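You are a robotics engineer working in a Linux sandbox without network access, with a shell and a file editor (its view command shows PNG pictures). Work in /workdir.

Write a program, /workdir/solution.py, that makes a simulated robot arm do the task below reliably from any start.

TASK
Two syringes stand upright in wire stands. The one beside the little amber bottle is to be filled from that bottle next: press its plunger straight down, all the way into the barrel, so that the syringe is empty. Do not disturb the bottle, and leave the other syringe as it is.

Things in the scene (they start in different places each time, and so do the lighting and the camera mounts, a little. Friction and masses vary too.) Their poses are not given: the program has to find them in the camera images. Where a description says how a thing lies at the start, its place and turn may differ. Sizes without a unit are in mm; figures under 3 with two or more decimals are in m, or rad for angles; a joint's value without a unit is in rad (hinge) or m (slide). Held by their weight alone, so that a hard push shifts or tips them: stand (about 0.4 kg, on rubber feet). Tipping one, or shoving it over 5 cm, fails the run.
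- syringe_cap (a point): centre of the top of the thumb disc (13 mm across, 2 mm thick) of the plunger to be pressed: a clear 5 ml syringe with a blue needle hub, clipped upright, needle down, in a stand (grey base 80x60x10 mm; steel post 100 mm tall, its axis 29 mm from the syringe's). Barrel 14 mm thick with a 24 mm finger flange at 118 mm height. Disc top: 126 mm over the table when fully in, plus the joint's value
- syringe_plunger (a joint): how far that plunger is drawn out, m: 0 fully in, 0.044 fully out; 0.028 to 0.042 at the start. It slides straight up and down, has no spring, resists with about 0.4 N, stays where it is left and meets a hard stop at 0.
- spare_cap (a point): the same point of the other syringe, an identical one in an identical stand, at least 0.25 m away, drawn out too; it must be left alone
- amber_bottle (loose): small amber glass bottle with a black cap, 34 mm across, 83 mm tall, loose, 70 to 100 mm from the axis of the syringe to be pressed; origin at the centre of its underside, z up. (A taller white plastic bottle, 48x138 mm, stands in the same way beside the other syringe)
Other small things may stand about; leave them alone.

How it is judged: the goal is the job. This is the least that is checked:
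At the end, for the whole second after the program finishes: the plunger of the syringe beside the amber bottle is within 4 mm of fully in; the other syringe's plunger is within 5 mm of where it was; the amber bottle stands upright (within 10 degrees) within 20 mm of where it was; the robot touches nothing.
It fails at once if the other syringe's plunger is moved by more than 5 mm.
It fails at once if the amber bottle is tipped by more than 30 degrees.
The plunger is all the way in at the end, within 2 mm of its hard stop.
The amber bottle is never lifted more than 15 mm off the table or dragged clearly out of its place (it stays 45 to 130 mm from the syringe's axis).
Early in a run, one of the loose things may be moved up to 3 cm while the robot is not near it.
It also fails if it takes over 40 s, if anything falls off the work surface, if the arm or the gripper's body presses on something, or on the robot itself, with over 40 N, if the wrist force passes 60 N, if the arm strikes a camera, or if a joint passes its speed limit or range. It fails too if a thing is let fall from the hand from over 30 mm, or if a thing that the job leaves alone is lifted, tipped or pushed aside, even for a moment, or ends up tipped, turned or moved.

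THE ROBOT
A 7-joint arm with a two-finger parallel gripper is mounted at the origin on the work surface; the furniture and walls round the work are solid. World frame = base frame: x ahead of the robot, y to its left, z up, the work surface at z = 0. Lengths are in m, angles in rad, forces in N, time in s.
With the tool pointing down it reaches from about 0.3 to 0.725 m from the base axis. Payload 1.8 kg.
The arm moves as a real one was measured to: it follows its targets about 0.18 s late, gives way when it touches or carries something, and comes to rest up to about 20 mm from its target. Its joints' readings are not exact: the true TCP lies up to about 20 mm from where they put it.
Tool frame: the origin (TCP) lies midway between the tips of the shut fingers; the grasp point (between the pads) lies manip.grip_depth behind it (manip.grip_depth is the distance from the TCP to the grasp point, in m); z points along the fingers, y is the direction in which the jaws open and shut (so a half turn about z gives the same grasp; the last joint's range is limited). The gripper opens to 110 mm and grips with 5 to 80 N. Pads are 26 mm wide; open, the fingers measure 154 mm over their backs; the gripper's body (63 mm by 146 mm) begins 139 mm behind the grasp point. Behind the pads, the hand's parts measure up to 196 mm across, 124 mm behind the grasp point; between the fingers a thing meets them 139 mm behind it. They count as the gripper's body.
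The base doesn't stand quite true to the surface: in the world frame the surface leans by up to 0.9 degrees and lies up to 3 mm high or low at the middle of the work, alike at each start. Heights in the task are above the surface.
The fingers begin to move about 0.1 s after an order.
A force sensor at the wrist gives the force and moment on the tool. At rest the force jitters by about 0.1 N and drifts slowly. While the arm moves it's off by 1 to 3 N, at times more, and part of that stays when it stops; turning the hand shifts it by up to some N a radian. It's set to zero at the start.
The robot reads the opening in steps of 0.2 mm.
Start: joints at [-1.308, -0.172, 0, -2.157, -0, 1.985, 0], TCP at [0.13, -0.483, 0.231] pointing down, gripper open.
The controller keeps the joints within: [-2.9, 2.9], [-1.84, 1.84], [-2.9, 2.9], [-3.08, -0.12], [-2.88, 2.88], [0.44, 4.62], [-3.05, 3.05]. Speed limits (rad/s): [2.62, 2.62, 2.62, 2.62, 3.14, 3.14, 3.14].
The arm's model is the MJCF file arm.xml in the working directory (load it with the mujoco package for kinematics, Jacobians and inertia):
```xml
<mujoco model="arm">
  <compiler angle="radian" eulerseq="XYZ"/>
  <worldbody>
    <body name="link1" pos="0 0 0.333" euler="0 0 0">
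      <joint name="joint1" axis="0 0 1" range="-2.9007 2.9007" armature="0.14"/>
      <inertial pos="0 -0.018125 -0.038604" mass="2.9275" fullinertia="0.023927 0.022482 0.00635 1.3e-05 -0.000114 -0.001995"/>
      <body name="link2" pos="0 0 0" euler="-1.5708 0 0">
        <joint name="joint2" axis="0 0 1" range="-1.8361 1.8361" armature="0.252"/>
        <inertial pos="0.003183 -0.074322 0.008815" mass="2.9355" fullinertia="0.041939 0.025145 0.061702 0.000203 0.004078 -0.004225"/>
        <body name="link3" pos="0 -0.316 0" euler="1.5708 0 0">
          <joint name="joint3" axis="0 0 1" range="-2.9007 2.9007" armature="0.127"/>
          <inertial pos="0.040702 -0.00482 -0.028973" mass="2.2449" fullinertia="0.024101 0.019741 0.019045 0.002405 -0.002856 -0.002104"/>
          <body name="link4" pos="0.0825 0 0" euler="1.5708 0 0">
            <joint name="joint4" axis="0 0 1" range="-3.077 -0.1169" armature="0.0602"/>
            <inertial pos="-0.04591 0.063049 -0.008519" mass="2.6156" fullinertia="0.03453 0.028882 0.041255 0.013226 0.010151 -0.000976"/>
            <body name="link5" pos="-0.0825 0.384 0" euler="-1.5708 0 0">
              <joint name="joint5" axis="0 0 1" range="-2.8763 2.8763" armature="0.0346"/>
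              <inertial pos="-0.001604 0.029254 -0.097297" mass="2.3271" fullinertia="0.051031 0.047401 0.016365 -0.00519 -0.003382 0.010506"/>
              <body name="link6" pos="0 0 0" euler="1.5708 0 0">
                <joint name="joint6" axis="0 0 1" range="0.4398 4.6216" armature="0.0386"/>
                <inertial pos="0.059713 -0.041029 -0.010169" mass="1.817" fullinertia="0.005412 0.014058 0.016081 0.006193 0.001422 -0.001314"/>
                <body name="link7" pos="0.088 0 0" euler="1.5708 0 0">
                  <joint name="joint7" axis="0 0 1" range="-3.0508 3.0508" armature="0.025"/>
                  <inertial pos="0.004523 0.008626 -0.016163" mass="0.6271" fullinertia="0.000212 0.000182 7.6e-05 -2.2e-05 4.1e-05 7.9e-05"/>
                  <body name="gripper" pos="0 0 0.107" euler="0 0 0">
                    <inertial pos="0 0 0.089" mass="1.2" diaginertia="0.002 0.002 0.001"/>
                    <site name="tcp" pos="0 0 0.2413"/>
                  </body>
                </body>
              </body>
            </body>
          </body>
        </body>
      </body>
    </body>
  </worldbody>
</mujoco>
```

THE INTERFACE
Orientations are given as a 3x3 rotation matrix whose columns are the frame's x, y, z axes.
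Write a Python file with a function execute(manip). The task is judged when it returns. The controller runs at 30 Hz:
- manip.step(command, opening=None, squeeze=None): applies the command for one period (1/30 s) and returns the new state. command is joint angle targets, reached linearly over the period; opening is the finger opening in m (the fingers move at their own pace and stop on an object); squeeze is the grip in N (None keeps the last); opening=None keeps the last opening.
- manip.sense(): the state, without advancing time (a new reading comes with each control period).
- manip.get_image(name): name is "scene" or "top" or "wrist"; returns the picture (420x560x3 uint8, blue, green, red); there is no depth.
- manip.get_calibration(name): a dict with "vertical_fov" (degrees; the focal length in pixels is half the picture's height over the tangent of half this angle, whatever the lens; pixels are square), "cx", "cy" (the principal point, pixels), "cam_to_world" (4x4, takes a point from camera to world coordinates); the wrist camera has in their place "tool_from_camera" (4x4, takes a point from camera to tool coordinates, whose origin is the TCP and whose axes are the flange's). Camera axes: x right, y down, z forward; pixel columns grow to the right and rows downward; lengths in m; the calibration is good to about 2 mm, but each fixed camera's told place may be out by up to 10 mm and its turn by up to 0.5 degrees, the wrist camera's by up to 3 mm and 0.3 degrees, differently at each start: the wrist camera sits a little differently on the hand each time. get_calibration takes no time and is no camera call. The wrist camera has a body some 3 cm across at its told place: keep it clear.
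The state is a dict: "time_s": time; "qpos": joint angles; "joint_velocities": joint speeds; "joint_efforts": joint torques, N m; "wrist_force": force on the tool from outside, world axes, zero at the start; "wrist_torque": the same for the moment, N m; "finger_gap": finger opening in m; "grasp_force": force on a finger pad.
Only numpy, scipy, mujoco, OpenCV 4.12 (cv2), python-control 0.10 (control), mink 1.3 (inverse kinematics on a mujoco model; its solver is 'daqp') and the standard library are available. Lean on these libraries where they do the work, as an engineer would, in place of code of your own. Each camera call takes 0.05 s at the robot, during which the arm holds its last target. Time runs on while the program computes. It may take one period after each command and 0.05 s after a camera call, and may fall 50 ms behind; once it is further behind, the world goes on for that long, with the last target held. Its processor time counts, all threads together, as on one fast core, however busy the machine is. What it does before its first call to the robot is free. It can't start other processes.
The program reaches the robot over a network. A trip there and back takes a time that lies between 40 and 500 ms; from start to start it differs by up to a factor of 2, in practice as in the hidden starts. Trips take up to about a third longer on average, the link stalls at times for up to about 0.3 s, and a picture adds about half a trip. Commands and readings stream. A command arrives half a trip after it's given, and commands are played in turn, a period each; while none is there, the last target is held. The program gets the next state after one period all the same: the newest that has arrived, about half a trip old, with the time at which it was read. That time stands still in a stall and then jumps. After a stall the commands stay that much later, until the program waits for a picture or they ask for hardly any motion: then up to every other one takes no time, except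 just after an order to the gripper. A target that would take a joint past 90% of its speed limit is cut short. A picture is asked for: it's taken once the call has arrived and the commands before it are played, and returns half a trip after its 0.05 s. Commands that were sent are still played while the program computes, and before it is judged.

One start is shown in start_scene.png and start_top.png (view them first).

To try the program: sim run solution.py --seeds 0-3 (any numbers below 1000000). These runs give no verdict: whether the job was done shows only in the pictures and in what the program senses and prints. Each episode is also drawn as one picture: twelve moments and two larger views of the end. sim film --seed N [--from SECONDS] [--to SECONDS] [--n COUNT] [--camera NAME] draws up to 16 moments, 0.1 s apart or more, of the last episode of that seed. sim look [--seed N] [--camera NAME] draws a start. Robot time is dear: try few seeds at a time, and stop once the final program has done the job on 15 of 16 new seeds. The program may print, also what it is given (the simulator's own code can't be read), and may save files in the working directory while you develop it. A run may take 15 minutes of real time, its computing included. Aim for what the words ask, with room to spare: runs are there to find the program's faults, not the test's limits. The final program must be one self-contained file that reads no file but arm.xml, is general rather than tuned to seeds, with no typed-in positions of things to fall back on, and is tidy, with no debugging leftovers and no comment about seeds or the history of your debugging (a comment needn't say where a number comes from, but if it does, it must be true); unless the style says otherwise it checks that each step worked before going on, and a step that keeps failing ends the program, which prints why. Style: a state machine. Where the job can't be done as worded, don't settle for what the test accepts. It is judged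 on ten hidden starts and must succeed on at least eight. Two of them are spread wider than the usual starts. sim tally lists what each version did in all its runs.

View /workdir/start_scene.png

View /workdir/start_top.png

```bash
cd /workdir; ls -la; sim --help; nproc; python -V
```

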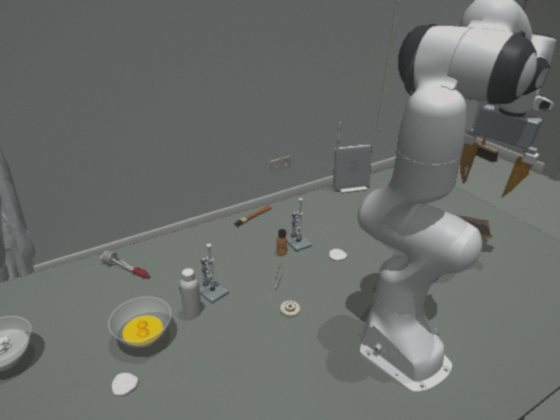

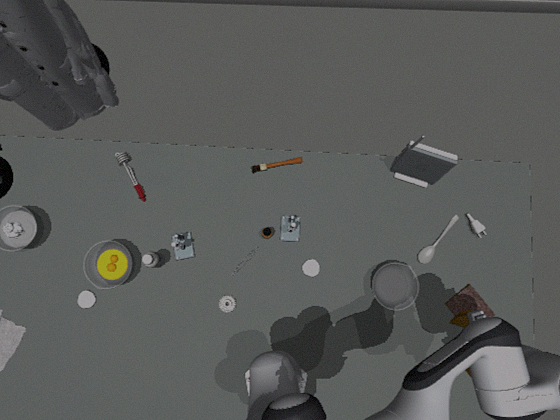

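```text
total 668
drwxr-xr-x  3 agent agent   4096 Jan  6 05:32 .
drwxr-xr-x 23 root  root    4096 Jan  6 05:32 ..
-rw-r--r--  1 agent agent   2518 Jan  1  1970 arm.xml
drwxr-xr-x  2 agent agent   4096 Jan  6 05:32 pics
-rw-r--r--  1 agent agent 274083 Jan  1  1970 start_scene.png
-rw-r--r--  1 agent agent 389548 Jan  1  1970 start_top.png
usage: sim [-h] {run,look,film,tally} ...

positional arguments:
  {run,look,film,tally}

options:
  -h, --help            show this help message and exit
4
Python 3.13.15
```

```bash
cd /workdir; sim run --help; sim look --help; sim film --help; ls pics; sim look --seed 1; sim look --seed 1 --camera wrist; ls pics
```

```text
usage: sim run [-h] [--seeds SEEDS] [--film] program

positional arguments:
  program

options:
  -h, --help     show this help message and exit
  --seeds SEEDS
  --film
usage: sim look [-h] [--seed SEED] [--camera CAMERA]

options:
  -h, --help       show this help message and exit
  --seed SEED
  --camera CAMERA
usage: sim film [-h] [--seed SEED] [--from START] [--to STOP] [--n N]
                [--camera CAMERA]

options:
  -h, --help       show this help message and exit
  --seed SEED
  --from START
  --to STOP
  --n N
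  --camera CAMERA
picture: /workdir/pics/look_1.png
picture: /workdir/pics/look_2.png
look_1.png
look_2.png
```

View /workdir/pics/look_1.png

View /workdir/pics/look_2.png

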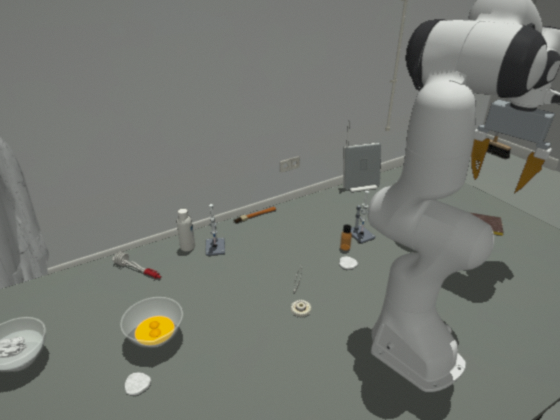

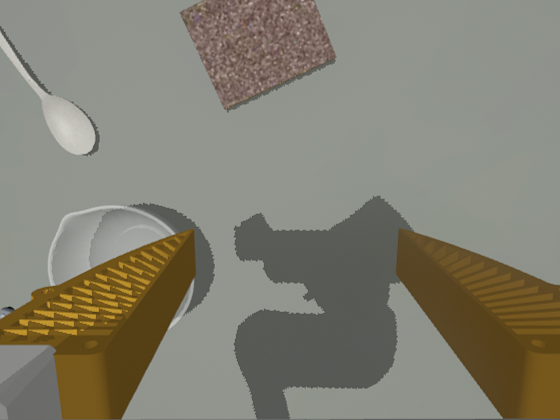

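```bash
cd /workdir; for s in 2 3 4 5 6 7 8 9 10; do sim look --seed $s --camera top; sim look --seed $s --camera scene; done; python -c "
import cv2,numpy as np
t=[cv2.imread(f'pics/look_{3+2*i}.png') for i in range(9)]
s=[cv2.imread(f'pics/look_{4+2*i}.png') for i in range(9)]
print(t[0].shape)
for n,a in (('t',t),('s',s)): cv2.imwrite(f'm_{n}.png',np.vstack([np.hstack(a[3*i:3*i+3]) for i in range(3)]))
"
```

View /workdir/m_t.png

View /workdir/m_s.png

```text
picture: /workdir/pics/look_3.png
picture: /workdir/pics/look_4.png
picture: /workdir/pics/look_5.png
picture: /workdir/pics/look_6.png
picture: /workdir/pics/look_7.png
picture: /workdir/pics/look_8.png
picture: /workdir/pics/look_9.png
picture: /workdir/pics/look_10.png
picture: /workdir/pics/look_11.png
picture: /workdir/pics/look_12.png
picture: /workdir/pics/look_13.png
picture: /workdir/pics/look_14.png
picture: /workdir/pics/look_15.png
picture: /workdir/pics/look_16.png
picture: /workdir/pics/look_17.png
picture: /workdir/pics/look_18.png
picture: /workdir/pics/look_19.png
picture: /workdir/pics/look_20.png
(420, 560, 3)
```

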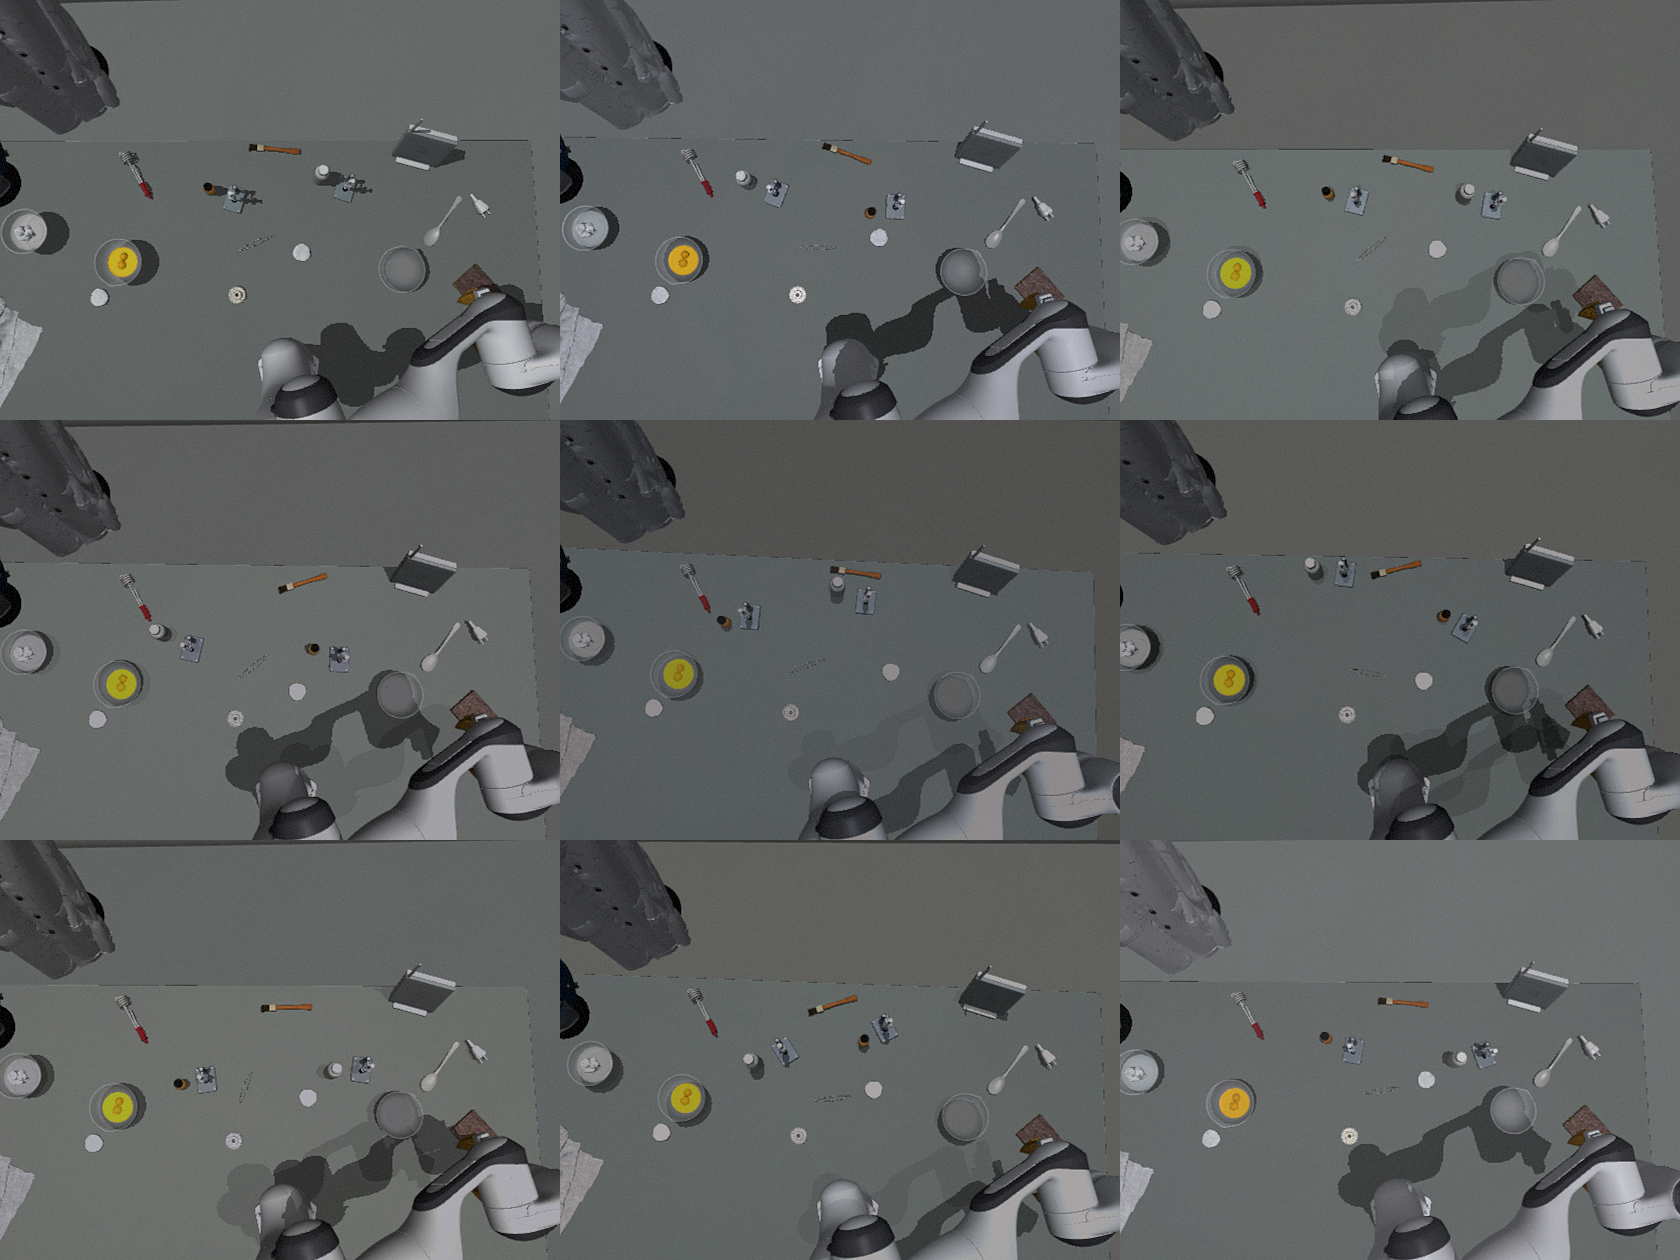

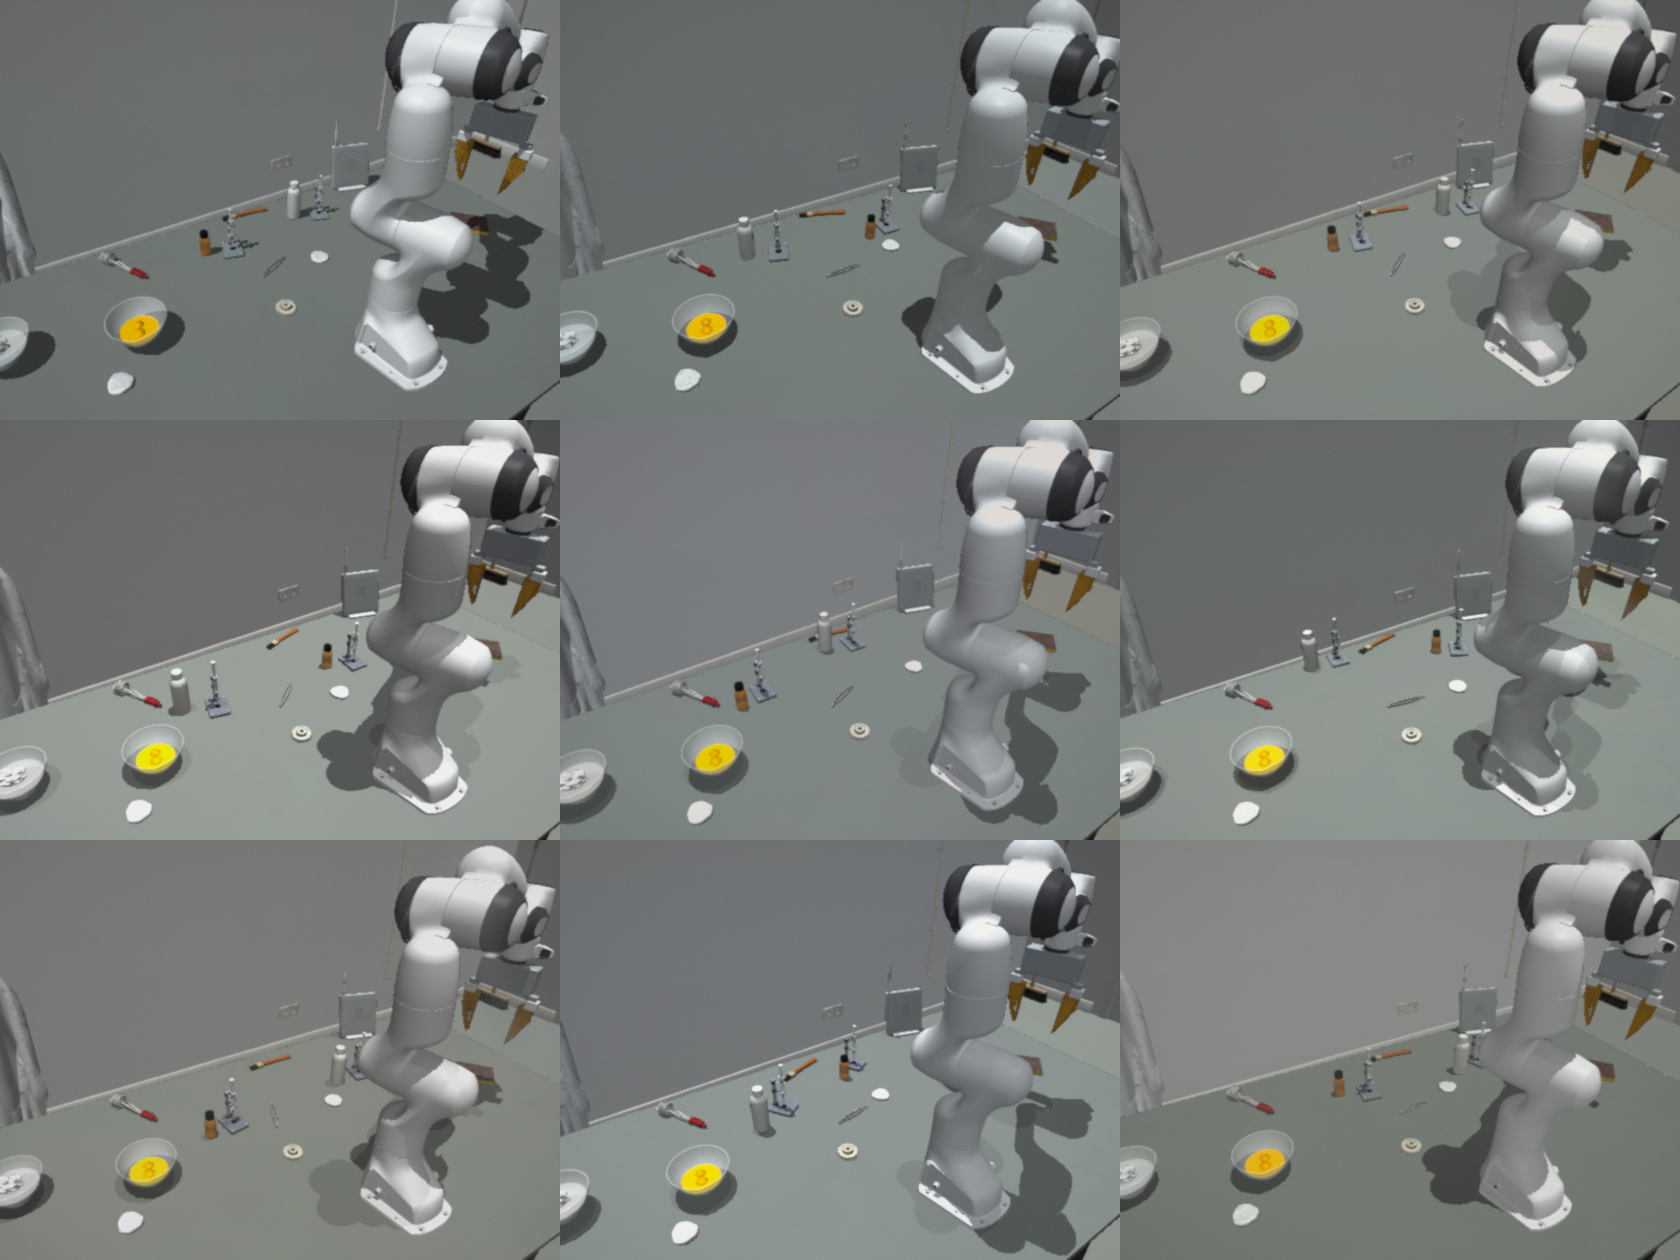

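```bash
cd /workdir; mkdir -p d; cat > p0.py <<'E'
import numpy as np, cv2, pickle
def execute(manip):
    np.set_printoptions(precision=4,suppress=True)
    print(manip.grip_depth, manip.sense())
    c={n:manip.get_calibration(n) for n in ('scene','top','wrist')}
    print(c)
    s=manip.sense()
    for i in range(30): s=manip.step(s['qpos'] if i==0 else q,opening=0.0); q=s['qpos'] if i==0 else q
    im={}
    for n in c:
        im[n]=manip.get_image(n); print(manip.sense()['time_s'])
        cv2.imwrite(f'd/p0_{n}.png',im[n])
    pickle.dump((c,im),open('d/p0.pkl','wb'))
    print(manip.sense())
E
sim run p0.py --seeds 2; ls d
```

```text
seed 2: ran (2.82 s)
  peaks (forces smoothed over 0.04 s; joint_speed as a share of its limit): {'wrist_N': 0.25, 'joint_speed': 0.01}
  printed:
    0.0189 {'time_s': 0.0, 'qpos': array([-1.308 , -0.1644,  0.    , -2.1562,  0.    ,  1.9854,  0.    ]), 'joint_velocities': array([ 0.0014,  0.0005,  0.0013, -0.0022,  0.0011,  0.0001, -0.0003]), 'joint_efforts': array([  0.1436, -28.2094,  -0.0105,  25.6582,   0.7805,   2.7418,
            -0.0926]), 'wrist_force': array([0., 0., 0.]), 'wrist_torque': array([ 0.0009,  0.0048, -0.0026]), 'grasp_force': 0.0, 'finger_gap': 0.110442}
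    {'scene': {'vertical_fov': 52.13103487285719, 'cx': 278.62695664556225, 'cy': 214.51089191198585, 'cam_to_world': array([[-0.5385, -0.464 ,  0.7034, -0.4707],
           [-0.8426,  0.2968, -0.4493,  0.618 ],
           [-0.0003, -0.8346, -0.5508,  0.8284],
           [ 0.    ,  0.    ,  0.    ,  1.    ]])}, 'top': {'vertical_fov': 49.71419816809126, 'cx': 270.9513722625081, 'cy': 212.22617560778525, 'cam_to_world': array([[-0.03  , -0.9935,  0.11  ,  0.3139],
           [-0.9995,  0.0308,  0.0058,  0.0342],
           [-0.0091, -0.1097, -0.9939,  1.4517],
           [ 0.    ,  0.    ,  0.    ,  1.    ]])}, 'wrist': {'vertical_fov': 52.75750763753593, 'cx': 278.23101444749, 'cy': 208.12265153851652, 'tool_from_camera': array([[-0.001 , -0.9763, -0.2166,  0.0695],
           [ 1.    , -0.0012,  0.0009, -0.0108],
           [-0.0012, -0.2166,  0.9763, -0.2206],
           [ 0.    ,  0.    ,  0.    ,  1.    ]])}}
    1.1333
    1.3083
    1.475
    {'time_s': 1.475, 'qpos': array([-1.308 , -0.1581, -0.    , -2.1562,  0.    ,  1.9854, -0.    ]), 'joint_velocities': array([ 0.001 ,  0.001 ,  0.    ,  0.0006,  0.0003, -0.0007, -0.0013]), 'joint_efforts': array([  0.1431, -28.2908,   0.0032,  25.6066,   0.7741,   2.7383,
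            -0.0901]), 'wrist_force': array([ 0.0098, -0.0882,  0.0656]), 'wrist_torque': array([-0.0194,  0.0025,  0.0041]), 'grasp_force': 0.0, 'finger_gap': 0.000474}
seed 2 drawn, picture: /workdir/pics/film_1_2.png
1 run
p0.pkl
p0_scene.png
p0_top.png
p0_wrist.png
```

View /workdir/d/p0_wrist.png

View /workdir/pics/film_1_2.png

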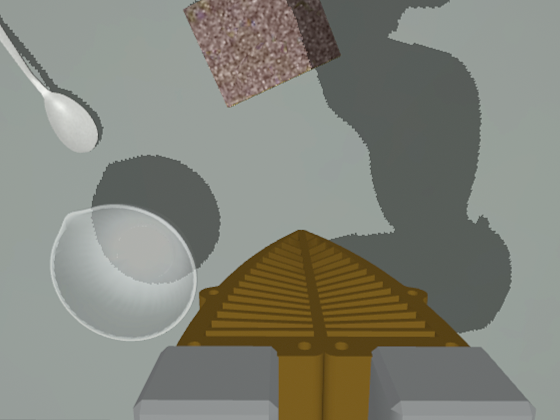

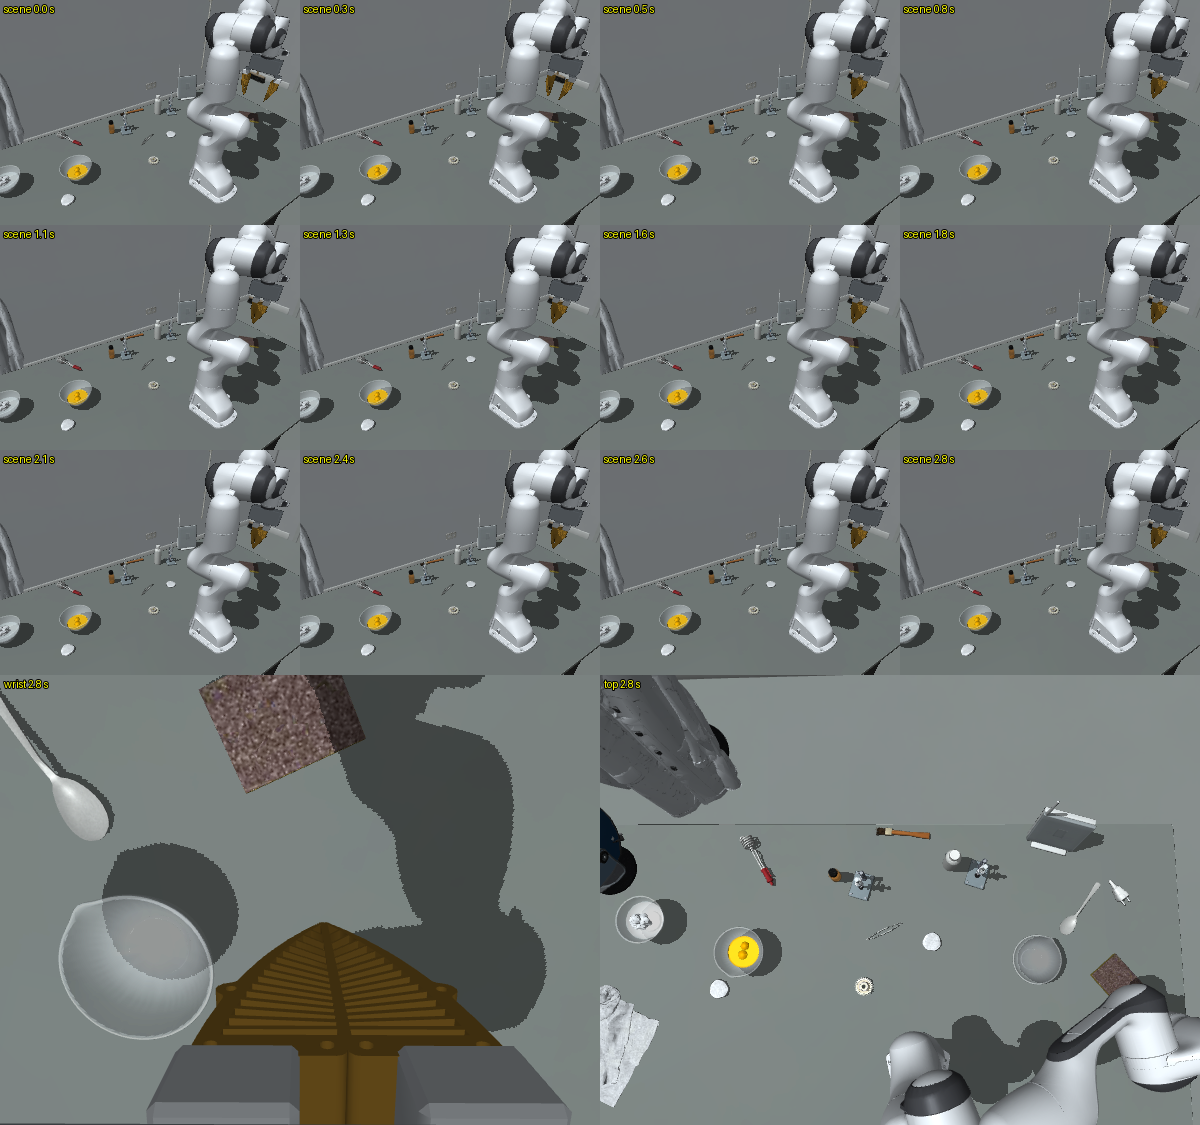

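```bash
cd /workdir; python -c "
import cv2,numpy as np
t=[cv2.imread(f'pics/look_{3+2*i}.png')[135:255,140:390] for i in range(9)]+[cv2.imread('d/p0_top.png')[135:255,140:390]]
t=[cv2.resize(cv2.convertScaleAbs(a,alpha=1.5),None,fx=3.5,fy=3.5,interpolation=cv2.INTER_CUBIC) for a in t]
cv2.imwrite('m_t.png',np.vstack([np.hstack(t[2*i:2*i+2]) for i in range(5)]))
"
```

View /workdir/m_t.png

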